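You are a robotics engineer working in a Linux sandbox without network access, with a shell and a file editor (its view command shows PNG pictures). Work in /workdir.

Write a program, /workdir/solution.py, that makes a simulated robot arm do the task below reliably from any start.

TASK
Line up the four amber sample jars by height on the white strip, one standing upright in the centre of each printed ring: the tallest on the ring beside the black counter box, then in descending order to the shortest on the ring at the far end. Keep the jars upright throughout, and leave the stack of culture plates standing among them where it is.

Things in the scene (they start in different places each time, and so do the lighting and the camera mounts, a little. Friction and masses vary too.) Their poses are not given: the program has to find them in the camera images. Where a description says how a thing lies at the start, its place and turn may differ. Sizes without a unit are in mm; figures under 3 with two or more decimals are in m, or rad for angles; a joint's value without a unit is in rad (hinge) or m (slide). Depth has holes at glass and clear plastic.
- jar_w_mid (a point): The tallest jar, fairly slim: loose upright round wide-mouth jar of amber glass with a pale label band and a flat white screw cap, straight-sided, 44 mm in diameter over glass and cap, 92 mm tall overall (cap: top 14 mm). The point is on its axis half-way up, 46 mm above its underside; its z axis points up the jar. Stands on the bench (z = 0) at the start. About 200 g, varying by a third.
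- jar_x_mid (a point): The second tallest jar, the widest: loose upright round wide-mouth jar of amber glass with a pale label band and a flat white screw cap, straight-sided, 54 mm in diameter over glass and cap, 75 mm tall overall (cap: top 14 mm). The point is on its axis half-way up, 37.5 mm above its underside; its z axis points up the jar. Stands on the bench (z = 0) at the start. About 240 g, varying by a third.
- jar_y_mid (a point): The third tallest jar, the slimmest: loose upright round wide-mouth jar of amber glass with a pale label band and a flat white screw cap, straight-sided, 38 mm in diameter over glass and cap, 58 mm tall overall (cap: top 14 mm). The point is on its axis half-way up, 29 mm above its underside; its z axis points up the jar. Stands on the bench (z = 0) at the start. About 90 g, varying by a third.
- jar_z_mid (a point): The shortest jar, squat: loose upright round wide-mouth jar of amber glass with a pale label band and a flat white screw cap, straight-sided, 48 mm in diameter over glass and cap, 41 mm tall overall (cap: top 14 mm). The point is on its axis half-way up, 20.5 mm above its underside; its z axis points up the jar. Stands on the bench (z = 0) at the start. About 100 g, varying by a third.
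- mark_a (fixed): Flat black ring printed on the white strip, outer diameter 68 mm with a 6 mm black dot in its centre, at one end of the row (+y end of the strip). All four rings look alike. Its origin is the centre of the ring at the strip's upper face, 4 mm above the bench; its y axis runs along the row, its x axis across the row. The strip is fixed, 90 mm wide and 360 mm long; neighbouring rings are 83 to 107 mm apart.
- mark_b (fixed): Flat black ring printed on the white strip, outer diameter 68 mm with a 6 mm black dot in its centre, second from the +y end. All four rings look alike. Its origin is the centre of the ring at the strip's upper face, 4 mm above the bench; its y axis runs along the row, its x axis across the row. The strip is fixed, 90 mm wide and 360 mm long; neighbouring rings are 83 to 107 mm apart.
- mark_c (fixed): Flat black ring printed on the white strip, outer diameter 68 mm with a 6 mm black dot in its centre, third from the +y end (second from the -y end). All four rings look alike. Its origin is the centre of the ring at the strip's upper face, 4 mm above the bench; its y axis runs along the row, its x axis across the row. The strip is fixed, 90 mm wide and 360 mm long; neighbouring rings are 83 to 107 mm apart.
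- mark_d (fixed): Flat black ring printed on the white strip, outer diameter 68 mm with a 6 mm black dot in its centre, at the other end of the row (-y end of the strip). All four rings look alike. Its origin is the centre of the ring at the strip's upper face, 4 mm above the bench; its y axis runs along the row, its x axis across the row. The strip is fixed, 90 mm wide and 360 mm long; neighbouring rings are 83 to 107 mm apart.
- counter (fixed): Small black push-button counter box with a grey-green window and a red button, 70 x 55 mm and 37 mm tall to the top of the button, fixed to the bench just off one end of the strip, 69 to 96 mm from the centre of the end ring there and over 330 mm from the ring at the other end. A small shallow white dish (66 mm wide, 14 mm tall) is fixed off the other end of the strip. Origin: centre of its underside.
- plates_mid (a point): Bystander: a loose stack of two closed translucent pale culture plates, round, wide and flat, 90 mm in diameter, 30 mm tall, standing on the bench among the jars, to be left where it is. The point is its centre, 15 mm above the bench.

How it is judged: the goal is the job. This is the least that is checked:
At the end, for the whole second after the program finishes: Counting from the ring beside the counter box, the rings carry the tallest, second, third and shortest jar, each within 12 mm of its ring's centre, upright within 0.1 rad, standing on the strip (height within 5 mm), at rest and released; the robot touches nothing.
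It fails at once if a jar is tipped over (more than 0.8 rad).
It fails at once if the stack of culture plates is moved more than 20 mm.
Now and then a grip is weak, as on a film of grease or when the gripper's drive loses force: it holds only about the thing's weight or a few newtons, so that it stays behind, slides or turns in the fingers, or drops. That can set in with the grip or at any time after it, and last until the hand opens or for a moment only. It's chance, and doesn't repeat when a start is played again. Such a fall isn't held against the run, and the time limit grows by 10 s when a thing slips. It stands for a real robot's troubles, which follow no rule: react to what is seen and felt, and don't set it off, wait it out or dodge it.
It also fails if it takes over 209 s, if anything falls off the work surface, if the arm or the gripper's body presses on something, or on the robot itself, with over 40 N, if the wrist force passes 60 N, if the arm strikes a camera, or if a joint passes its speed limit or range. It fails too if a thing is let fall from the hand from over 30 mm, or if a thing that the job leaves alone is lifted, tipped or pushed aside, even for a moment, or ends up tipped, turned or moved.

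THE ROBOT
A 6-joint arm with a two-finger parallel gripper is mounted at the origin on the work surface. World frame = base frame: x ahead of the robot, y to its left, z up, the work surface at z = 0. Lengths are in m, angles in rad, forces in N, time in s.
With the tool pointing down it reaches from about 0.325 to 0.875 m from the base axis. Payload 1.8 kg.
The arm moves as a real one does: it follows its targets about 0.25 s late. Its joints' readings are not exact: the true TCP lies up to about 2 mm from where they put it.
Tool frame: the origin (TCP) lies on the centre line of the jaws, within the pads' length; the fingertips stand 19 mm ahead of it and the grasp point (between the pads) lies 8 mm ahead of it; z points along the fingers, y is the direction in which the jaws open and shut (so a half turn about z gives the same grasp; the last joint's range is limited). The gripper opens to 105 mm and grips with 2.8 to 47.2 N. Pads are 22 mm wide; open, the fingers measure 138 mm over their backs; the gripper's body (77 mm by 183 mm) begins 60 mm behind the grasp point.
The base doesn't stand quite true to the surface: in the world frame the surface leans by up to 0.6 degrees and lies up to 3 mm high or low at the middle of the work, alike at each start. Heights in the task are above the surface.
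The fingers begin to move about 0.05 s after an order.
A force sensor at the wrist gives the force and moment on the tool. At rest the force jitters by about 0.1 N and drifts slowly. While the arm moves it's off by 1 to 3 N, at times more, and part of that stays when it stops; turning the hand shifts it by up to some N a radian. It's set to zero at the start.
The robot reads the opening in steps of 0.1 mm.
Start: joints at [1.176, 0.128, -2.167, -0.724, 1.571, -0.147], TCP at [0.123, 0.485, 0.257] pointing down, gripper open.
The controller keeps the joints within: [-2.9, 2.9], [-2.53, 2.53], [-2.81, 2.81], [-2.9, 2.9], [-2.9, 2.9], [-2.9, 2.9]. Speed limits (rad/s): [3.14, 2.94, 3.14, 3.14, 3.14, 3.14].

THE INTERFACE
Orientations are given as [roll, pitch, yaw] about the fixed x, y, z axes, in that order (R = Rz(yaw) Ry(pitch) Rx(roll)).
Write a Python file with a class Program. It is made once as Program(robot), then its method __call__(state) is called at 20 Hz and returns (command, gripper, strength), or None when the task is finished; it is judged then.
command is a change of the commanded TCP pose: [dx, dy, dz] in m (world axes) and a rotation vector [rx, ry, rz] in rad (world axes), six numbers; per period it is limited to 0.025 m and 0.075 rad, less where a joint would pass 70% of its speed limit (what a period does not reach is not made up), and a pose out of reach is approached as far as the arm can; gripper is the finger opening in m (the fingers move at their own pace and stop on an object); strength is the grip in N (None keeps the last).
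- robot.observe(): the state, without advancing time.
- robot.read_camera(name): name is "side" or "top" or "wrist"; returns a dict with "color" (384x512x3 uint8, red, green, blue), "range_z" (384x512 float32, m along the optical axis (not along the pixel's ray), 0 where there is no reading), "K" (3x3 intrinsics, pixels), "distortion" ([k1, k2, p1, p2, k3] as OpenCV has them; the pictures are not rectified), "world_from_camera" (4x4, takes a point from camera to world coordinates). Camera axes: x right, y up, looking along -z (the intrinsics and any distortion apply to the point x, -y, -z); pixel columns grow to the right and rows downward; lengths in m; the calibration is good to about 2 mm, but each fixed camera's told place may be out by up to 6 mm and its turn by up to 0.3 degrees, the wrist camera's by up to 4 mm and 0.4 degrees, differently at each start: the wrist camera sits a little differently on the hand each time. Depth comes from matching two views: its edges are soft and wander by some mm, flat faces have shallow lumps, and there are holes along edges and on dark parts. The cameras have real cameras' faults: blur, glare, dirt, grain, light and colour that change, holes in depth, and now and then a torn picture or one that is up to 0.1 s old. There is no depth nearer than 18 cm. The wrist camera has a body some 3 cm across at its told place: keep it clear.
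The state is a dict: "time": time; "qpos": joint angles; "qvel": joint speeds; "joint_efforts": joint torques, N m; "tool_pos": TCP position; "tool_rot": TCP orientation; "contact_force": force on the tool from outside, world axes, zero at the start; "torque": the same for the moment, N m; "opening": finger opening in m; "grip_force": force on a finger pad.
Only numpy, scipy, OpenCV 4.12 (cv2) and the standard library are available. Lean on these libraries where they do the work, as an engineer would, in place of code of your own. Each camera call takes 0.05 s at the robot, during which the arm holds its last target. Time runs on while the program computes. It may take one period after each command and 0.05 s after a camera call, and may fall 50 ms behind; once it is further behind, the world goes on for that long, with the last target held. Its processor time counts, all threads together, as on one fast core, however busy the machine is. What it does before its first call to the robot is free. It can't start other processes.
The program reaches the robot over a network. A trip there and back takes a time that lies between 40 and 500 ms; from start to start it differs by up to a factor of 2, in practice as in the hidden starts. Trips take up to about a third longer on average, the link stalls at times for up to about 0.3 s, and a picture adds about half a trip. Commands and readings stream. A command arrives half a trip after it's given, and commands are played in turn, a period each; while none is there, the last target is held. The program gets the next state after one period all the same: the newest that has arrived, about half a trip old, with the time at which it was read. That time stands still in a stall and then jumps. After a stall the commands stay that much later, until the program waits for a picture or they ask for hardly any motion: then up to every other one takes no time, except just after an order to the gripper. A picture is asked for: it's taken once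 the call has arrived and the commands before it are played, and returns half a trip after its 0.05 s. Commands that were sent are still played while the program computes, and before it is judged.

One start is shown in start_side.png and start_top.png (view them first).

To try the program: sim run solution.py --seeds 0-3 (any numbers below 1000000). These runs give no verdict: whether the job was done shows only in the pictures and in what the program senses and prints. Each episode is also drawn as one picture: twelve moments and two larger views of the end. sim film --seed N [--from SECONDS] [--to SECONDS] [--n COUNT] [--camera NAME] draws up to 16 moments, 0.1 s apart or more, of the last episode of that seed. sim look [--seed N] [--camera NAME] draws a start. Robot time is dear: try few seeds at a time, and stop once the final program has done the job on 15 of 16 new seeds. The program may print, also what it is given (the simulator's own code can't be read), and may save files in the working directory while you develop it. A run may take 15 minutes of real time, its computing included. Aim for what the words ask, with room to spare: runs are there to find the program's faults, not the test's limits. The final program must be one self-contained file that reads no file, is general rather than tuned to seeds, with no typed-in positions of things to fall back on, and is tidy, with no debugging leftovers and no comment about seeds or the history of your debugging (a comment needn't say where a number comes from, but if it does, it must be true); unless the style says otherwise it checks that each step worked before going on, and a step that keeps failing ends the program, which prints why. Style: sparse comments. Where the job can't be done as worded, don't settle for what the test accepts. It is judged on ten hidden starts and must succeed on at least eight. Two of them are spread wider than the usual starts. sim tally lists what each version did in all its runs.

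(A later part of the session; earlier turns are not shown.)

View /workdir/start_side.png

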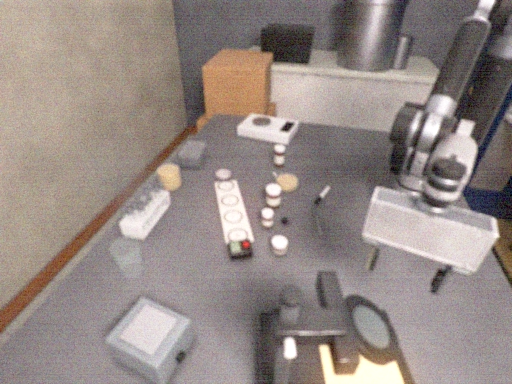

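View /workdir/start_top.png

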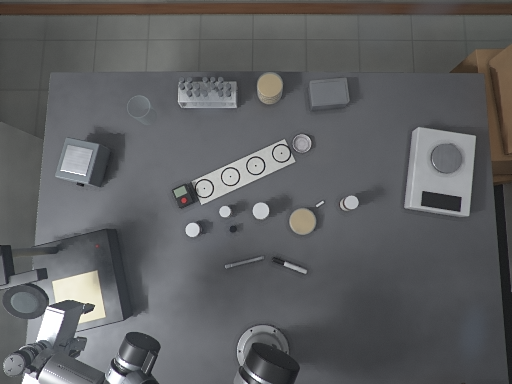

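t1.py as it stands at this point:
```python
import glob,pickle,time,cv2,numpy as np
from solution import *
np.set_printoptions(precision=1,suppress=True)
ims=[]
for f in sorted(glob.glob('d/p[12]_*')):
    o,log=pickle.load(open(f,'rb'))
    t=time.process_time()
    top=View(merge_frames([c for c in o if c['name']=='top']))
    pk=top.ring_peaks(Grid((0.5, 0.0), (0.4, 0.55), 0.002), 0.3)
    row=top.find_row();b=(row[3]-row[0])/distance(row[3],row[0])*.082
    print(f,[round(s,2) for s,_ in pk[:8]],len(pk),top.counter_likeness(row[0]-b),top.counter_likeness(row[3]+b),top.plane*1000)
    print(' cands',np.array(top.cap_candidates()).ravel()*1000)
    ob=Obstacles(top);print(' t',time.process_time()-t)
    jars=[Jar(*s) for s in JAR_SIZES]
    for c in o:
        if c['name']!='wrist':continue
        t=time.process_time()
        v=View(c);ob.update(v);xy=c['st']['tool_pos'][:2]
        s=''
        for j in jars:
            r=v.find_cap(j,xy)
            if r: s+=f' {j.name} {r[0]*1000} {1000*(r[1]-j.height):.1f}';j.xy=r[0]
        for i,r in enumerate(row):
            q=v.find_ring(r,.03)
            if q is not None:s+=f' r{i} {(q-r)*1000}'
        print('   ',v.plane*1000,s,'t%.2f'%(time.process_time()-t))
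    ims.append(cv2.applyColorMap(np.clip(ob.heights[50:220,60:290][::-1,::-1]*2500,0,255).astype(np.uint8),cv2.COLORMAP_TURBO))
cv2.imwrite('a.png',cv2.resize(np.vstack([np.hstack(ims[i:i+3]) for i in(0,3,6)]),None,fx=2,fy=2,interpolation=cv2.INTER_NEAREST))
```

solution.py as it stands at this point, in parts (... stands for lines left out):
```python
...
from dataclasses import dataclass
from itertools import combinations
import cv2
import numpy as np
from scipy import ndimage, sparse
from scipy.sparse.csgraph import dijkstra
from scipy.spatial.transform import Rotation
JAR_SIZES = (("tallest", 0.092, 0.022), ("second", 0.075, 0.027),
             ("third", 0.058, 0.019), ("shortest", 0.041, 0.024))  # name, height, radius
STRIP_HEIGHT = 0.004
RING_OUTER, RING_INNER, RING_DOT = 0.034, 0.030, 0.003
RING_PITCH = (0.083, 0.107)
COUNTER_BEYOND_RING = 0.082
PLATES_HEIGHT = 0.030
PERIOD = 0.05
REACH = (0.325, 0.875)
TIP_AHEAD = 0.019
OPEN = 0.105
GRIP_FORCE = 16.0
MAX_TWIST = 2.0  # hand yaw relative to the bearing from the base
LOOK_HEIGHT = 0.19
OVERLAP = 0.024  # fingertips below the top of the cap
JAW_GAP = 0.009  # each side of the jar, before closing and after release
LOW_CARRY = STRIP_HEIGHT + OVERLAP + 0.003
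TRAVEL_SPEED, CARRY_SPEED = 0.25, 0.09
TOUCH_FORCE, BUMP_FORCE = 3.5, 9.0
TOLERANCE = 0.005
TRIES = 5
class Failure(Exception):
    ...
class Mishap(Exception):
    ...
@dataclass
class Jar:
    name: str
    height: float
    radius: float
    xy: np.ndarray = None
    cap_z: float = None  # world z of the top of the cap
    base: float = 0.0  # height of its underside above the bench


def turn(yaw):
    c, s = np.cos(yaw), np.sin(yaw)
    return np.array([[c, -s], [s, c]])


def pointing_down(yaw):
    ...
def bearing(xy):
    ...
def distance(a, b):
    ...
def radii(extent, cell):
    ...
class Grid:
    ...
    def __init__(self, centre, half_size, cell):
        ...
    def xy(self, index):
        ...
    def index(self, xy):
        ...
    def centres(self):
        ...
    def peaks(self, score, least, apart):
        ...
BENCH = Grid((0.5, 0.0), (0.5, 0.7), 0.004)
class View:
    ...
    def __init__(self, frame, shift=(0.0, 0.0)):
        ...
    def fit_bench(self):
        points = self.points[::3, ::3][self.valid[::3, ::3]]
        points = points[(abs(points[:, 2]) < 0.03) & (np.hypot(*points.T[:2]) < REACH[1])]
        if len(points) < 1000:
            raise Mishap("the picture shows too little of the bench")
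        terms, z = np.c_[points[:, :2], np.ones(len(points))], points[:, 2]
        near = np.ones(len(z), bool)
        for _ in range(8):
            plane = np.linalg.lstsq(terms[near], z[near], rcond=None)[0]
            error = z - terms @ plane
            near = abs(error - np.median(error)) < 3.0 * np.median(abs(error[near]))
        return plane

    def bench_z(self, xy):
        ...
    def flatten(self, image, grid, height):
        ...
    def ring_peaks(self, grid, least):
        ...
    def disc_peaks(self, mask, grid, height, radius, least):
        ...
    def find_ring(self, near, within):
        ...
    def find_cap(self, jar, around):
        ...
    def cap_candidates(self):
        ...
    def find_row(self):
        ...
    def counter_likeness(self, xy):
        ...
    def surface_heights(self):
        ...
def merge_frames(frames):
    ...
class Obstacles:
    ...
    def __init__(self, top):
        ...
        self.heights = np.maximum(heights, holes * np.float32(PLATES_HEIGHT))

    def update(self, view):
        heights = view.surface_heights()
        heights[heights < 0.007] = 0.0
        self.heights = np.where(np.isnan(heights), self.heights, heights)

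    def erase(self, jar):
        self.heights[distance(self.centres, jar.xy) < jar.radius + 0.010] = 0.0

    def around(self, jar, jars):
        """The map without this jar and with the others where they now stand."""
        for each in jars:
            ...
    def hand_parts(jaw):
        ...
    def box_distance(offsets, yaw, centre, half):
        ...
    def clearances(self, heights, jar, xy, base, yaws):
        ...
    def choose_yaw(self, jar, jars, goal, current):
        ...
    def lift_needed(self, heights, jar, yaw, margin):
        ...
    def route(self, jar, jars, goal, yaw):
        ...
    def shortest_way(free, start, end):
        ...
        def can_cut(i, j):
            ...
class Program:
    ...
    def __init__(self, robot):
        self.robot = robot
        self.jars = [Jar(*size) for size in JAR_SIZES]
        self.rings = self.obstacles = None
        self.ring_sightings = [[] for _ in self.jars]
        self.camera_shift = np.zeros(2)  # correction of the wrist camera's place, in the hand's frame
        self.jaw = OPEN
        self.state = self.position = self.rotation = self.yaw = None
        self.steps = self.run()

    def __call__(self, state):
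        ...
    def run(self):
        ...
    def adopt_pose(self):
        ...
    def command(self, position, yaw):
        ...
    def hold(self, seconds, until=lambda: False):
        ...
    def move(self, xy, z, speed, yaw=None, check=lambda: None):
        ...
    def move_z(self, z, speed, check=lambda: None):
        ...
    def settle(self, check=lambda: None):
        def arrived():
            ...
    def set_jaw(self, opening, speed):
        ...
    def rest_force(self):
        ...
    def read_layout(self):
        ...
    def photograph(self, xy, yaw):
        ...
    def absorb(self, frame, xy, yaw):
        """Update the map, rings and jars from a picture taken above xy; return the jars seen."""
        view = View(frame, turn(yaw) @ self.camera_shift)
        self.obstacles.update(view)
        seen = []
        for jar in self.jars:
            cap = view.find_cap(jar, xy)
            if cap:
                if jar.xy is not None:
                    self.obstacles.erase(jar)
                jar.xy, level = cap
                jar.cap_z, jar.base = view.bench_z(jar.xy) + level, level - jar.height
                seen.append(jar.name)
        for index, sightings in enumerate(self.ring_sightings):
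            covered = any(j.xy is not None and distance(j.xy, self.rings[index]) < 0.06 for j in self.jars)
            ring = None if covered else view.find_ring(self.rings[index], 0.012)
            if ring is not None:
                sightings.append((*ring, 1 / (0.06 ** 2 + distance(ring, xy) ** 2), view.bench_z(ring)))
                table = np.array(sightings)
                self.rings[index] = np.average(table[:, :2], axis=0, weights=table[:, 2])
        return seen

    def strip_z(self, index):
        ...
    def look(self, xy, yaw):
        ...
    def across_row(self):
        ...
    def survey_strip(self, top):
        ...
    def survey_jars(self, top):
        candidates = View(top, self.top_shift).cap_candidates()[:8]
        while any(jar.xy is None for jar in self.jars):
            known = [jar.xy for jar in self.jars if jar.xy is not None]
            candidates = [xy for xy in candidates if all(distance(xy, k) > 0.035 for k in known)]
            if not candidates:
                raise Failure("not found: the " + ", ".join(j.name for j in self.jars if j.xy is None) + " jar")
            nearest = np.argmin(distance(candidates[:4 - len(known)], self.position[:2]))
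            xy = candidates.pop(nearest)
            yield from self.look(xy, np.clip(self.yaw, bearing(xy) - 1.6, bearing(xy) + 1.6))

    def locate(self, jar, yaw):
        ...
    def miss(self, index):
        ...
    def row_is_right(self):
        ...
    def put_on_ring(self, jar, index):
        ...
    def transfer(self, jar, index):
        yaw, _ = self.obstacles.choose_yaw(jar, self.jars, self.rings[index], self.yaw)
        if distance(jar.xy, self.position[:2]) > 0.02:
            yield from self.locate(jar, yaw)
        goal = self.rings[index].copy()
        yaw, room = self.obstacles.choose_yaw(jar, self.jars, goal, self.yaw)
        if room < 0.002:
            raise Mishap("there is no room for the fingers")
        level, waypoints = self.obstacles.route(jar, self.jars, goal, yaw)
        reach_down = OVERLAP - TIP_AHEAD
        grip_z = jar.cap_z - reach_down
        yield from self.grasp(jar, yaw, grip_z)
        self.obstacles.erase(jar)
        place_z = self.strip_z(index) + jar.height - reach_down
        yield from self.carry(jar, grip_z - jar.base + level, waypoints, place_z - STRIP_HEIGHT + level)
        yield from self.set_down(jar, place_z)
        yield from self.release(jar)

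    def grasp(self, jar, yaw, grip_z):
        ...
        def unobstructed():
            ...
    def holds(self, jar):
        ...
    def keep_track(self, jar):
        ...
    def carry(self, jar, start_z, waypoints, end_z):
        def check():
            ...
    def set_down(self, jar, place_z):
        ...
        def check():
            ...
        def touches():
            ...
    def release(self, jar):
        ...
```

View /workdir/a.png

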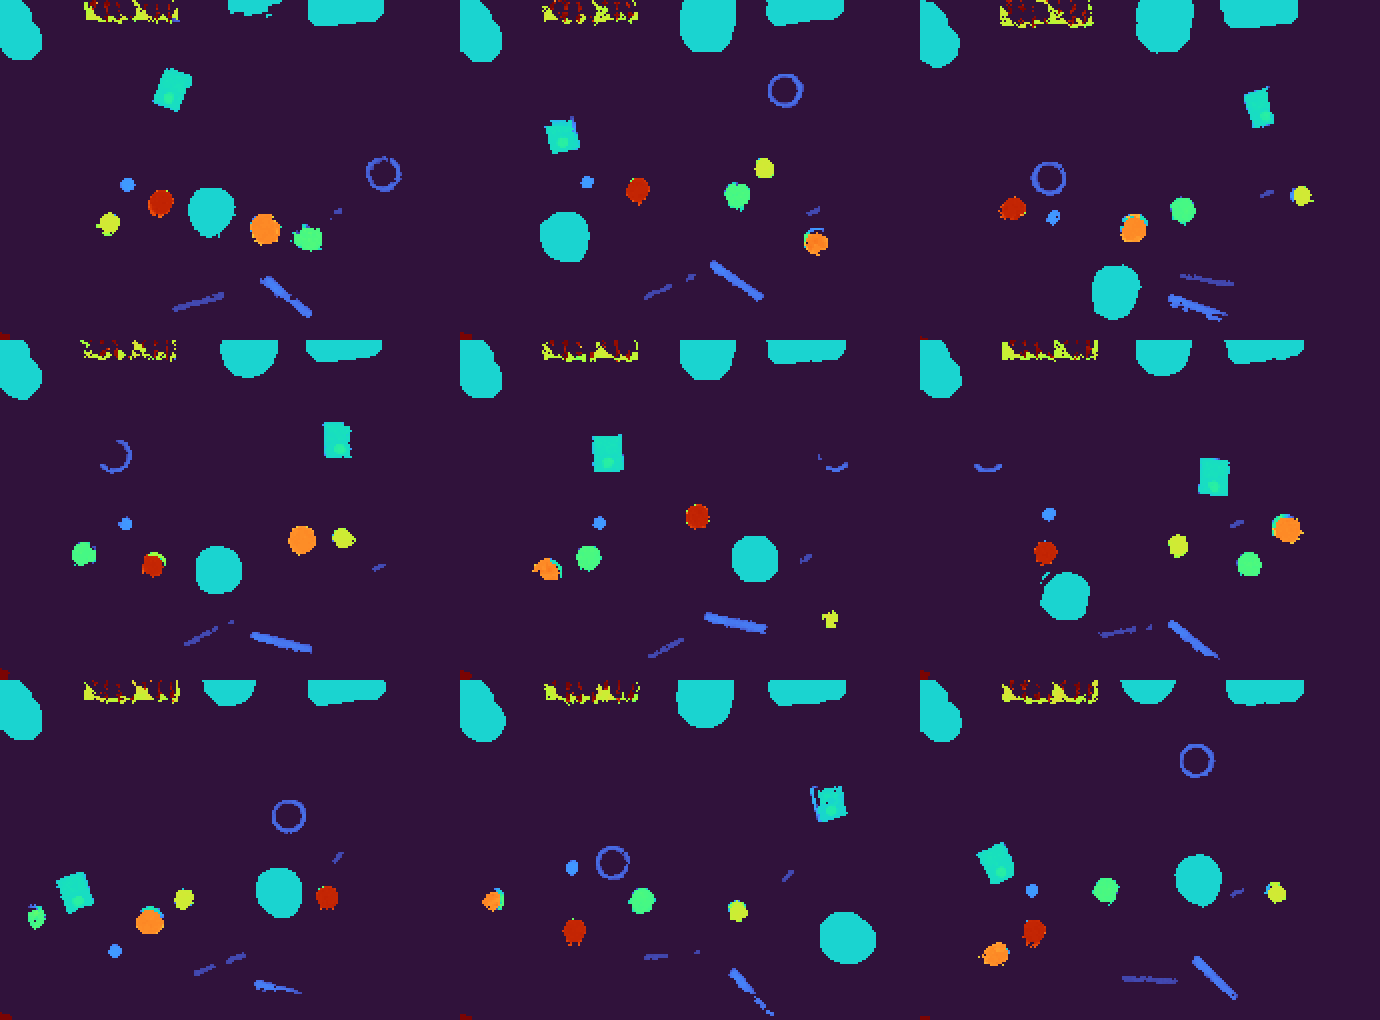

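```bash
cd /workdir; python3 - <<'E'
s=open('solution.py').read()
def rep(a,b):
    global s
    assert s.count(a)==1,a
    s=s.replace(a,b)
rep('''        near = np.ones(len(z), bool)
        for _ in range(8):
            plane = np.linalg.lstsq(terms[near], z[near], rcond=None)[0]
            error = z - terms @ plane
            near = abs(error - np.median(error)) < 3.0 * np.median(abs(error[near]))
        return plane
''','''        # Least median of residuals first, so that the strip does not tilt the fit.
        samples = np.random.default_rng(0).integers(len(z), size=(150, 4))
        planes = (np.linalg.pinv(terms[samples]) @ z[samples, None])[..., 0]
        spread = np.median(abs(planes @ terms[::8].T - z[::8]), axis=1)
        plane = planes[spread.argmin()]
        for _ in range(3):
            near = abs(z - terms @ plane) < 2.5 * spread.min()
            plane = np.linalg.lstsq(terms[near], z[near], rcond=None)[0]
        return plane
''')
rep('''    base: float = 0.0  # height of its underside above the bench
''','''    base: float = 0.0  # height of its underside above the bench
    seen_from: float = np.inf  # how far to the side the hand was when it was measured
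''')
rep('''            if cap:
                if jar.xy is not None:
                    self.obstacles.erase(jar)
                jar.xy, level = cap
                jar.cap_z, jar.base = view.bench_z(jar.xy) + level, level - jar.height
                seen.append(jar.name)
''','''            if cap is None:
                continue
            seen.append(jar.name)
            centre, level = cap
            if jar.xy is not None:
                if distance(centre, xy) > jar.seen_from + 0.02 and distance(centre, jar.xy) < 0.008:
                    continue
                self.obstacles.erase(jar)
            jar.xy, jar.seen_from = centre, distance(centre, xy)
            jar.cap_z, jar.base = view.bench_z(centre) + level, level - jar.height
''')
rep('''        self.obstacles.erase(jar)
        place_z''','''        self.obstacles.erase(jar)
        jar.seen_from = np.inf
        place_z''')
rep('''        candidates = View(top, self.top_shift).cap_candidates()[:8]
''','''        candidates = [xy for xy in View(top, self.top_shift).cap_candidates()
                      if self.obstacles.highest_near(xy, 0.1) < LOOK_HEIGHT - 0.04][:8]
''')
rep('''    def erase(self, jar):''','''    def highest_near(self, xy, radius):
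        return self.heights[distance(self.centres, xy) < radius].max(initial=0.0)

    def erase(self, jar):''')
rep("self.rings = self.obstacles = None","self.rings = self.obstacles = self.top_shift = None")
open('solution.py','w').write(s)
E
cat > dbg_tail.py <<'E'

import pickle,time as _t
np.set_printoptions(precision=1,suppress=True,linewidth=200)
_P=Program
class _R:
    def __init__(s,r): s.r=r;s.frames=[]
    def observe(s): return s.r.observe()
    def read_camera(s,n):
        c=s.r.read_camera(n);s.frames.append({**c,'name':n,'st':s.r.observe()});return c
class Program(_P):
    def __init__(s,r):
        super().__init__(_R(r));s.log=[];s.ev=[]
        o=Obstacles.route;y=Obstacles.choose_yaw
        if not hasattr(Obstacles,'_w'):
            Obstacles._w=1
            def route(self,*a):
                r=o(self,*a);print('   route',round(r[0],3),(np.array(r[1])*1000).round().tolist());return r
            def cy(self,*a):
                r=y(self,*a);print('   yaw %.2f room %.1f'%(r[0],r[1]*1000));return r
            Obstacles.route=route;Obstacles.choose_yaw=cy
    def __call__(s,st):
        r=super().__call__(st);s.log.append((st,s.position.copy(),s.jaw))
        if r is None:
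            n='/workdir/d/r_%d.pkl'%int(s.robot.frames[0]['world_from_camera'][0,3]*1e6)
            print(n,'shift',s.camera_shift*1000)
            pickle.dump((s.robot.frames,s.log,s.ev),open(n,'wb'))
        return r
    def note(s,n,x=''):
        s.ev.append((s.state['time'],n));print('%.1f'%s.state['time'],n,x)
    def locate(s,j,y):
        yield from super().locate(j,y);s.note('located',f"{j.name} {j.xy*1000} base {j.base*1000:.1f} miss {(j.xy-s.rings[s.jars.index(j)])*1000}")
    def grasp(s,j,y,z):
        yield from super().grasp(j,y,z);s.note('grasped',f"{s.state['opening']*1000:.1f} {s.state['grip_force']:.1f} {s.state['contact_force']}")
    def set_down(s,j,z):
        f=s.state['contact_force'];s.ev.append((s.state['time'],'lower'))
        yield from super().set_down(j,z);s.note('down',f"cmd {1000*(s.position[2]-z):.1f} meas {1000*(s.state['tool_pos'][2]-z):.1f} {s.state['contact_force']-f}")
E
cat > go.sh <<'E'
cat solution.py dbg_tail.py > dbg.py; sim run dbg.py --seeds $1
E
python3 t1.py | grep -A4 395790; sh go.sh 0,3
```

```text
d/p2_395790.pkl [0.93, 0.92, 0.92, 0.9, 0.6, 0.56, 0.52, 0.5] 16 0.7659284 -0.80016804 [-1.6  7.8  1.1]
 cands [ 432.   88.  436.  388.  372.  220.  412. -100.  464. -664.  488. -504.
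  848.  168.  644. -280.  540. -552.  532. -616.  648. -528.  180.  644.
  836.  224.  604. -520.  660.  568.  128.  516.   72.  700.  564.  588.
  836.  124.  232.  544.  184.  532.  700. -524.  576. -644.  832. -176.
seed 0: ran (131.82 s, 1.7 s of it while the program computed)
  peaks (forces smoothed over 0.04 s; joint_speed as a share of its limit): {'wrist_N': 16.73, 'joint_speed': 0.44}
  printed:
       yaw -0.87 room 27.6
    23.8 located tallest [453.2 206.5] base -0.1 miss [-156.7  248.9]
       yaw -0.78 room 26.4
       route 0.111 [[610.0, -42.0]]
    30.0 grasped 43.7 16.0 [ 2.7 -7.7  0.4]
    44.0 down cmd -3.0 meas 1.0 [-0.7  0.2  4.1]
    48.1 located tallest [611.8 -43.4] base 3.9 miss [ 1.9 -1. ]
       yaw -0.96 room 30.0
    51.5 located second [ 501.8 -278.1] base -0.1 miss [-118.1 -321.6]
       yaw -0.96 room 30.0
       route 0.031 [[668.0, -204.0], [704.0, -144.0], [700.0, -4.0], [652.0, 44.0], [620.0, 44.0]]
    57.1 grasped 53.6 16.0 [ 1.9 -8.4  0.5]
    69.7 down cmd -3.8 meas -0.1 [-1.  -0.1  4.4]
    73.9 located second [621.2  43. ] base 3.9 miss [ 1.3 -0.6]
       yaw -0.96 room 30.0
    77.1 located third [468.  -60.4] base 0.0 miss [-157.8 -205.4]
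       yaw -0.96 room 30.0
       route 0.031 [[552.0, 76.0], [626.0, 145.0]]
    83.2 grasped 37.7 16.0 [ 2.1 -8.3  0.7]
    93.4 down cmd -4.0 meas 0.2 [-0.7  0.1  4.5]
    97.9 located third [628.  145.2] base 4.0 miss [2.1 0.3]
       yaw -0.96 room 30.0
    101.8 located shortest [ 429.1 -203. ] base 0.0 miss [-204.1 -447.6]
       yaw -0.96 room 30.0
       route 0.031 [[472.0, 232.0], [516.0, 264.0], [564.0, 256.0], [628.0, 240.0], [633.0, 245.0]]
    108.1 grasped 47.6 16.0 [ 2.2 -8.4  0.8]
    122.4 down cmd -4.0 meas -1.2 [-0.2 -0.4  3.5]
    126.8 located shortest [634.4 245.2] base 3.9 miss [1.3 0.6]
    Done; jars off centre by 2.2, 1.4, 2.2, 1.4 mm
    /workdir/d/r_382843.pkl shift [1.6 0.2]
seed 3: ran (124.91 s, 1.86 s of it while the program computed)
  peaks (forces smoothed over 0.04 s; joint_speed as a share of its limit): {'wrist_N': 18.41, 'joint_speed': 0.4}
  printed:
       yaw -0.83 room 30.0
    27.4 located tallest [ 441. -200.] base -0.1 miss [ -42.7 -430.1]
       yaw -0.83 room 30.0
       route 0.031 [[404.0, -188.0], [360.0, -120.0], [364.0, -60.0], [452.0, 20.0], [480.0, 32.0], [508.0, 72.0], [484.0, 230.0]]
    33.1 grasped 43.7 16.0 [-0.4 -1.4  0.1]
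    46.5 down cmd -4.0 meas -1.1 [-0.7 -0.4  4.3]
    50.4 located tallest [484.5 230.5] base 3.9 miss [0.8 0.5]
       yaw -0.83 room 23.0
    53.5 located second [394.2 156.8] base -0.1 miss [-120.8   12.8]
       yaw -0.83 room 20.5
       route 0.031 [[452.0, 152.0], [515.0, 144.0]]
    59.2 grasped 53.6 16.0 [-0.5 -1.7  0.6]
    67.7 down cmd -4.0 meas 0.1 [-0.8 -0.1  7.6]
    71.8 located second [516.7 144.1] base 3.9 miss [1.7 0. ]
       yaw -0.83 room 20.6
    74.5 located third [437.9  88.1] base -0.1 miss [-111.3   35.5]
       yaw -0.83 room 22.1
       route 0.031 [[500.0, 52.0], [549.0, 53.0]]
    80.4 grasped 37.7 16.0 [-0.4 -1.3  0.5]
    88.5 down cmd -4.0 meas 0.4 [-0.5  0.3  4.6]
    92.7 located third [551.8  52.4] base 3.9 miss [ 2.6 -0.2]
       yaw -0.83 room 30.0
    96.4 located shortest [401.3 393.2] base 0.0 miss [-180.2  427.2]
       yaw -0.83 room 30.0
       route 0.031 [[496.0, 392.0], [636.0, 192.0], [632.0, 44.0], [582.0, -34.0]]
    102.3 grasped 47.6 16.0 [-0.3 -1.4  0.3]
    115.5 down cmd -3.4 meas 0.7 [-0.3 -0.4  3.9]
    119.8 located shortest [584.1 -34.8] base 4.0 miss [ 2.6 -0.8]
    Done; jars off centre by 0.9, 1.7, 2.6, 2.7 mm
    /workdir/d/r_389834.pkl shift [-0.7 -0.6]
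seed 0 drawn, picture: /workdir/pics/film_14_0.png
seed 3 drawn, picture: /workdir/pics/film_14_3.png
2 run
```

View /workdir/pics/film_14_0.png

```bash
cd /workdir; cat > tr.py <<'E'
import pickle,sys,numpy as np
np.set_printoptions(precision=1,suppress=True)
fr,log,ev=pickle.load(open(sys.argv[1],'rb'))
a,b=float(sys.argv[2]),float(sys.argv[3]);k=int(sys.argv[4])
for st,p,j in log[::k]:
    if a<=st['time']<=b: print('%.2f'%st['time'],'cmd',p*1000,'meas',st['tool_pos']*1000,'F',st['contact_force'],'jaw %.1f %.1f g %.1f'%(j*1000,st['opening']*1000,st['grip_force']))
E
python3 tr.py d/r_382843.pkl 27 46 4
```

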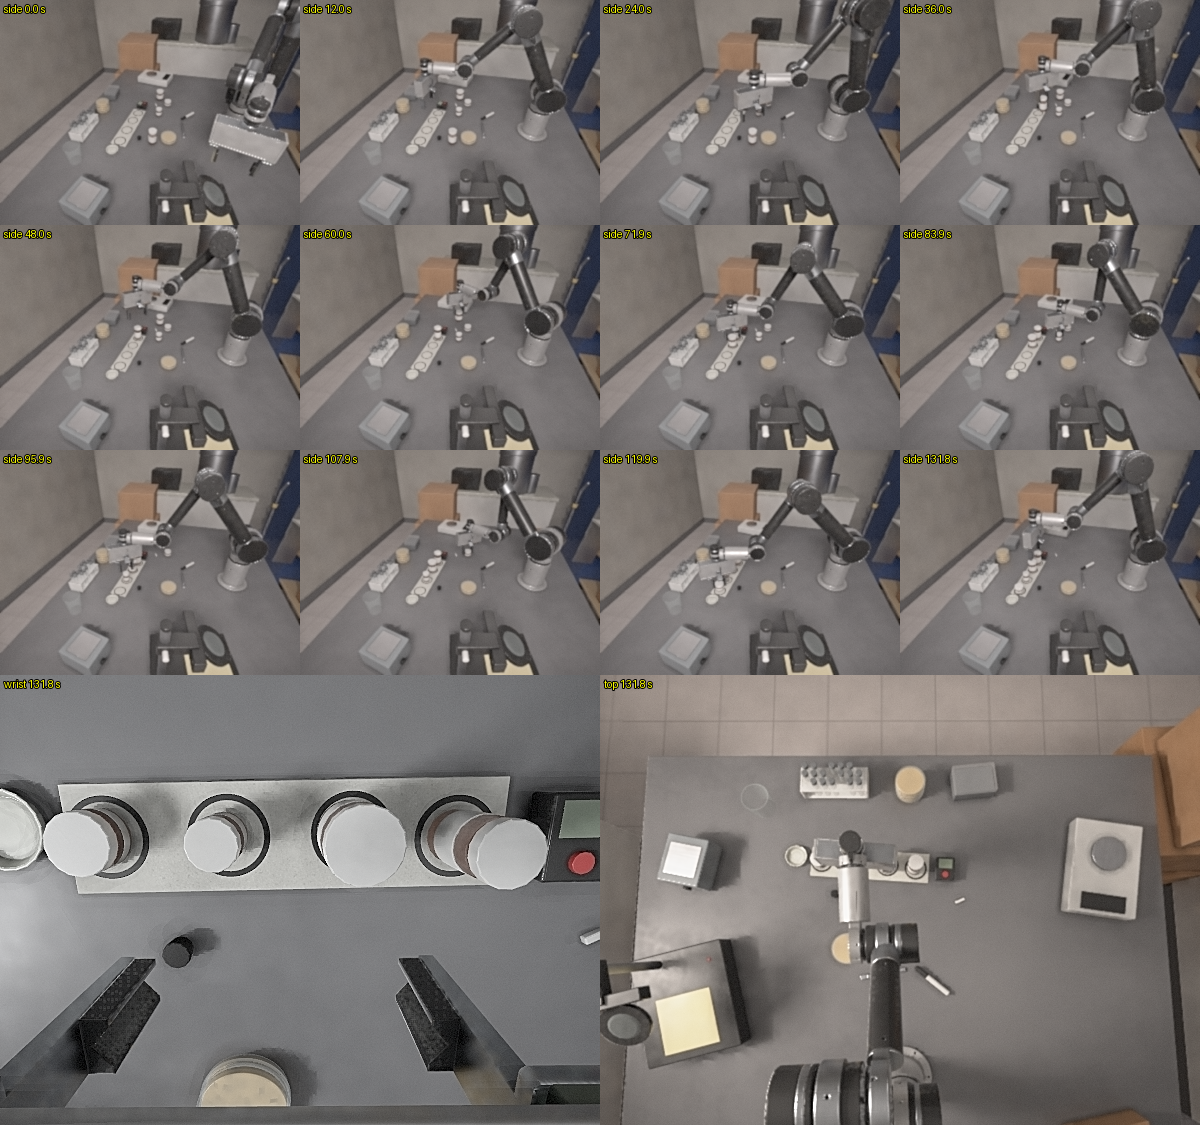

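```text
27.22 cmd [453.2 206.5  92. ] meas [453.3 206.5 124.3] F [ 2.6 -7.9  0.2] jaw 62.0 62.0 g 0.0
27.43 cmd [453.2 206.5  88.6] meas [453.1 206.5 120.9] F [ 2.8 -7.9  0.3] jaw 62.0 62.0 g 0.0
27.52 cmd [453.2 206.5  88.6] meas [453.  206.4 119.7] F [ 2.9 -7.4  0.4] jaw 62.0 62.0 g 0.0
27.82 cmd [453.2 206.5  88.6] meas [453.3 206.5 110.3] F [ 2.9 -7.5  0.4] jaw 62.0 62.0 g 0.0
28.01 cmd [453.2 206.5  88.6] meas [453.  206.4 100.5] F [ 2.9 -7.7  0.1] jaw 62.0 62.0 g 0.0
28.13 cmd [453.2 206.5  88.6] meas [453.  206.5  95.2] F [ 2.9 -7.3  0.2] jaw 62.0 62.0 g 0.0
28.38 cmd [453.2 206.5  88.6] meas [453.  206.5  89.2] F [ 2.9 -7.7  0.2] jaw 62.0 62.0 g 0.0
28.42 cmd [453.2 206.5  88.6] meas [453.  206.6  89.1] F [ 2.5 -7.7  0.4] jaw 62.0 62.0 g 0.0
28.81 cmd [453.2 206.5  88.6] meas [453.2 206.6  88.7] F [ 2.9 -7.7  0.3] jaw 56.1 62.0 g 0.0
29.01 cmd [453.2 206.5  88.6] meas [453.2 206.6  88.6] F [ 2.9 -7.6  0.3] jaw 50.3 62.0 g 0.0
29.17 cmd [453.2 206.5  88.6] meas [453.2 206.6  88.6] F [ 2.8 -7.8  0.2] jaw 44.4 62.0 g 0.0
29.34 cmd [453.2 206.5  88.6] meas [453.2 206.6  88.6] F [ 2.8 -7.7  0.3] jaw 0.0 61.6 g 0.0
29.62 cmd [453.2 206.5  88.6] meas [453.2 206.6  88.6] F [ 2.9 -7.6  0.2] jaw 0.0 54.0 g 0.0
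29.82 cmd [453.2 206.5  88.6] meas [453.1 206.6  88.6] F [ 2.9 -7.7  0.3] jaw 0.0 48.1 g 0.0
30.02 cmd [453.2 206.5  88.7] meas [453.2 206.6  88.6] F [ 2.7 -7.7  0.4] jaw 0.0 43.7 g 16.0
30.13 cmd [453.2 206.5  92.4] meas [453.2 206.6  88.6] F [ 2.6 -7.8  0.4] jaw 0.0 43.7 g 16.0
30.42 cmd [453.2 206.5 100.1] meas [453.1 206.6  88.5] F [ 2.7 -7.8  0.4] jaw 0.0 43.7 g 16.0
30.59 cmd [453.2 206.5 111. ] meas [453.1 206.6  88.5] F [ 2.7 -7.7  0.4] jaw 0.0 43.7 g 16.0
30.81 cmd [453.2 206.5 124.1] meas [453.2 206.6  88.5] F [ 2.6 -7.7  0.5] jaw 0.0 43.7 g 16.0
30.98 cmd [453.2 206.5 138.6] meas [453.1 206.6  88.5] F [ 2.6 -7.9  0.5] jaw 0.0 43.7 g 16.0
31.22 cmd [453.2 206.5 153.3] meas [452.1 206.3  93.6] F [ 3.2 -7.7 -2.3] jaw 0.0 43.7 g 16.0
31.39 cmd [453.2 206.5 167.5] meas [451.8 206.2 103.1] F [ 2.4 -7.7 -2.3] jaw 0.0 43.7 g 16.0
31.62 cmd [453.2 206.5 180.2] meas [450.2 205.8 116.1] F [ 2.4 -7.5 -2.2] jaw 0.0 43.7 g 16.0
31.82 cmd [453.2 206.5 190.4] meas [452.3 206.4 130.5] F [ 3.5 -7.4 -2.2] jaw 0.0 43.7 g 16.0
31.98 cmd [453.2 206.5 197.2] meas [452.9 206.5 143. ] F [ 2.6 -7.5 -2.4] jaw 0.0 43.7 g 16.0
32.14 cmd [453.2 206.5 199.6] meas [453.1 206.6 154.7] F [ 2.2 -7.5 -1.7] jaw 0.0 43.7 g 16.0
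32.33 cmd [453.2 206.5 199.6] meas [453.3 206.7 168. ] F [ 2.7 -8.1 -2.7] jaw 0.0 43.7 g 16.0
32.62 cmd [453.2 206.5 199.6] meas [453.  206.6 181.7] F [ 2.9 -7.9 -2.1] jaw 0.0 43.7 g 16.0
32.78 cmd [453.2 206.5 199.6] meas [453.3 206.5 189.8] F [ 2.8 -7.8 -1.6] jaw 0.0 43.7 g 16.0
32.97 cmd [453.2 206.5 199.6] meas [453.2 206.5 196.1] F [ 2.8 -7.9 -2.3] jaw 0.0 43.7 g 16.0
33.23 cmd [453.2 206.5 199.6] meas [453.1 206.5 199.1] F [ 3.  -7.7 -2.2] jaw 0.0 43.7 g 16.0
33.42 cmd [454.8 203.9 199.6] meas [453.1 206.4 199.3] F [ 2.9 -7.6 -2.2] jaw 0.0 43.7 g 16.0
33.48 cmd [459.5 196.4 199.5] meas [453.1 206.5 199.4] F [ 2.9 -7.6 -2.3] jaw 0.0 43.7 g 16.0
33.83 cmd [466.8 184.8 199.3] meas [453.2 206.5 199.6] F [ 2.9 -7.6 -2.3] jaw 0.0 43.7 g 16.0
33.98 cmd [476.3 169.7 199.1] meas [453.2 206.5 199.6] F [ 2.8 -7.6 -2.3] jaw 0.0 43.7 g 16.0
34.20 cmd [487.6 151.8 198.8] meas [453.7 206.5 200.1] F [ 2.6 -7.3 -2.5] jaw 0.0 43.7 g 16.0
34.39 cmd [500.3 131.7 198.5] meas [458.1 199.7 201.1] F [ 2.  -7.9 -2.7] jaw 0.0 43.7 g 16.0
34.62 cmd [513.9 110.1 198.2] meas [464.8 188.9 202.2] F [ 2.1 -7.4 -1.9] jaw 0.0 43.7 g 16.0
34.79 cmd [528.   87.7 197.9] meas [470.4 179.5 200.3] F [ 3.1 -6.9 -2.2] jaw 0.0 43.7 g 16.0
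34.93 cmd [542.2  65.1 197.5] meas [476.9 169.  199.3] F [ 2.6 -7.2 -2.7] jaw 0.0 43.7 g 16.0
35.12 cmd [556.1  43.  197.2] meas [486.9 153.1 199. ] F [ 3.3 -8.3 -2. ] jaw 0.0 43.7 g 16.0
35.29 cmd [569.3  22.1 196.9] meas [497.1 137.  198.7] F [ 1.5 -7.7 -1.3] jaw 0.0 43.7 g 16.0
35.58 cmd [581.3   3.  196.6] meas [515.5 107.8 198.1] F [ 3.6 -8.4 -2.4] jaw 0.0 43.7 g 16.0
35.77 cmd [591.7 -13.6 196.4] meas [528.   88.3 197.9] F [ 3.3 -7.6 -3.1] jaw 0.0 43.7 g 16.0
35.93 cmd [600.2 -27.  196.1] meas [539.7  69.6 197.6] F [ 2.3 -7.4 -1.8] jaw 0.0 43.7 g 16.0
36.19 cmd [606.2 -36.6 196. ] meas [557.5  41.2 197.1] F [ 1.8 -7.8 -2.6] jaw 0.0 43.7 g 16.0
36.38 cmd [609.5 -41.8 195.9] meas [570.   21.4 196.8] F [ 2.2 -7.7 -2.9] jaw 0.0 43.7 g 16.0
36.62 cmd [609.9 -42.4 195.9] meas [584.   -1.1 196.4] F [ 2.5 -7.7 -2.7] jaw 0.0 43.7 g 16.0
36.83 cmd [609.9 -42.4 195.9] meas [593.9 -16.8 196.2] F [ 2.8 -7.8 -2.2] jaw 0.0 43.7 g 16.0
36.91 cmd [609.9 -42.4 195.9] meas [597.4 -22.4 196.1] F [ 3.3 -7.7 -2.8] jaw 0.0 43.7 g 16.0
37.20 cmd [609.9 -42.4 195.9] meas [606.4 -36.8 195.9] F [ 2.9 -8.4 -2.3] jaw 0.0 43.7 g 16.0
37.43 cmd [609.9 -42.4 195.9] meas [609.3 -41.4 195.9] F [ 2.9 -7.8 -2.2] jaw 0.0 43.7 g 16.0
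37.55 cmd [609.9 -42.4 195.7] meas [609.7 -42.  196. ] F [ 2.9 -7.9 -2.4] jaw 0.0 43.7 g 16.0
37.81 cmd [609.9 -42.4 191. ] meas [609.9 -42.3 196. ] F [ 2.6 -7.7 -2.2] jaw 0.0 43.7 g 16.0
38.01 cmd [609.9 -42.4 181.3] meas [609.9 -42.3 195.9] F [ 2.8 -7.7 -2.2] jaw 0.0 43.7 g 16.0
38.23 cmd [609.9 -42.4 168.5] meas [609.9 -42.4 195.9] F [ 2.6 -7.7 -2.1] jaw 0.0 43.7 g 16.0
38.36 cmd [609.9 -42.4 154.1] meas [609.9 -42.3 195.9] F [ 2.7 -7.8 -2.2] jaw 0.0 43.7 g 16.0
38.63 cmd [609.9 -42.4 140. ] meas [609.7 -42.3 194.1] F [ 2.4 -7.5 -2.3] jaw 0.0 43.7 g 16.0
38.77 cmd [609.9 -42.4 127.7] meas [611.1 -42.6 191.5] F [ 3.2 -7.6 -2. ] jaw 0.0 43.7 g 16.0
39.02 cmd [609.9 -42.4 119.2] meas [611.3 -42.6 179.7] F [ 3.  -7.6 -2.3] jaw 0.0 43.7 g 16.0
39.23 cmd [609.9 -42.4 115.9] meas [610.4 -42.5 165.2] F [ 1.9 -7.  -2.5] jaw 0.0 43.7 g 16.0
39.41 cmd [609.9 -42.4 115.9] meas [610.1 -42.5 151.9] F [ 2.7 -8.  -1.9] jaw 0.0 43.7 g 16.0
39.60 cmd [609.9 -42.4 115.9] meas [609.9 -42.5 138.7] F [ 2.8 -7.4 -2. ] jaw 0.0 43.7 g 16.0
39.73 cmd [609.9 -42.4 115.9] meas [609.9 -42.5 130.6] F [ 2.9 -8.1 -1.9] jaw 0.0 43.7 g 16.0
39.95 cmd [609.9 -42.4 115.9] meas [609.8 -42.5 120.7] F [ 2.8 -7.6 -2.4] jaw 0.0 43.7 g 16.0
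40.20 cmd [609.9 -42.4 115.9] meas [609.9 -42.5 116.5] F [ 2.8 -7.6 -2.2] jaw 0.0 43.7 g 16.0
40.42 cmd [609.9 -42.4 115.9] meas [610.  -42.5 116.3] F [ 2.7 -7.6 -2.1] jaw 0.0 43.7 g 16.0
40.63 cmd [609.9 -42.4 114.1] meas [609.9 -42.5 116. ] F [ 2.7 -7.6 -2.1] jaw 0.0 43.7 g 16.0
40.80 cmd [609.9 -42.4 111.7] meas [609.9 -42.5 115.9] F [ 2.7 -7.7 -2.1] jaw 0.0 43.7 g 16.0
40.92 cmd [609.9 -42.4 109.3] meas [609.9 -42.5 115.9] F [ 2.6 -7.6 -2.2] jaw 0.0 43.7 g 16.0
41.22 cmd [609.9 -42.4 106.9] meas [609.9 -42.5 115.9] F [ 2.7 -7.7 -2. ] jaw 0.0 43.7 g 16.0
41.41 cmd [609.9 -42.4 104.5] meas [610.  -42.5 114.8] F [ 2.9 -7.6 -2.2] jaw 0.0 43.7 g 16.0
41.60 cmd [609.9 -42.4 102.1] meas [609.9 -42.5 112.4] F [ 2.8 -7.7 -2.2] jaw 0.0 43.7 g 16.0
41.82 cmd [609.9 -42.4  99.7] meas [609.9 -42.5 109.9] F [ 2.5 -7.8 -2.3] jaw 0.0 43.7 g 16.0
42.02 cmd [609.9 -42.4  97.3] meas [609.9 -42.5 107.5] F [ 2.9 -7.7 -2.4] jaw 0.0 43.7 g 16.0
42.22 cmd [609.9 -42.4  94.9] meas [609.8 -42.5 105.1] F [ 3.2 -7.4 -2.1] jaw 0.0 43.7 g 16.0
42.43 cmd [609.9 -42.4  92.5] meas [610.  -42.4 103.5] F [ 2.8 -7.9 -2.1] jaw 0.0 43.7 g 16.0
42.63 cmd [609.9 -42.4  91.3] meas [609.9 -42.4 101.2] F [ 2.9 -8.  -2. ] jaw 0.0 43.7 g 16.0
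42.83 cmd [609.9 -42.4  90.5] meas [609.9 -42.4  98.8] F [ 3.2 -7.5 -2.3] jaw 0.0 43.7 g 16.0
43.00 cmd [609.9 -42.4  89.7] meas [609.9 -42.4  96.8] F [ 2.8 -7.7 -2. ] jaw 0.0 43.7 g 16.0
43.17 cmd [609.9 -42.4  88.9] meas [609.9 -42.4  94.7] F [ 3.  -7.5 -2.1] jaw 0.0 43.7 g 16.0
43.42 cmd [609.9 -42.4  88.1] meas [609.9 -42.3  92. ] F [ 2.7 -7.7 -2.3] jaw 0.0 43.7 g 16.0
43.51 cmd [609.9 -42.4  87.3] meas [609.9 -42.4  91.5] F [ 2.7 -7.5 -2.2] jaw 0.0 43.7 g 16.0
43.73 cmd [609.9 -42.4  86.5] meas [609.9 -42.4  90.7] F [ 2.6 -7.5 -2.2] jaw 0.0 43.7 g 16.0
44.02 cmd [609.9 -42.4  85.9] meas [610.2 -42.4  89.9] F [ 2.2 -7.7  1.7] jaw 45.5 43.7 g 16.0
44.23 cmd [609.9 -42.4  85.9] meas [610.7 -42.5  89.9] F [ 1.2 -7.5  7.7] jaw 52.8 43.7 g 16.0
44.41 cmd [609.9 -42.4  85.9] meas [611.1 -42.6  89.9] F [ 0.3 -7.4 10.9] jaw 60.2 43.7 g 16.0
44.55 cmd [609.9 -42.4  85.9] meas [611.4 -42.7  89.8] F [ 0.2 -7.5 13.6] jaw 62.0 43.7 g 16.0
44.82 cmd [609.9 -42.4  85.9] meas [610.9 -42.6  87.8] F [ 2.1 -7.4 -0.7] jaw 62.0 46.4 g 0.0
45.02 cmd [609.9 -42.4  85.9] meas [610.6 -42.5  86.4] F [ 2.9 -7.9  0.4] jaw 62.0 53.6 g 0.0
45.19 cmd [609.9 -42.4  89.5] meas [610.5 -42.5  86.3] F [ 2.8 -8.   0.2] jaw 62.0 60.2 g 0.0
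45.40 cmd [609.9 -42.4 112.9] meas [610.2 -42.4  86. ] F [ 2.7 -7.8  0.1] jaw 62.0 61.9 g 0.0
45.56 cmd [609.9 -42.4 146.6] meas [610.  -42.4  85.8] F [ 2.7 -8.   0.2] jaw 62.0 62.0 g 0.0
45.80 cmd [609.9 -42.4 176.9] meas [609.9 -42.4  85.7] F [ 2.6 -7.9  0.3] jaw 62.0 62.0 g 0.0
45.98 cmd [609.9 -42.4 190. ] meas [609.3 -42.3  85.1] F [ 2.9 -8.   0.1] jaw 62.0 62.0 g 0.0
```

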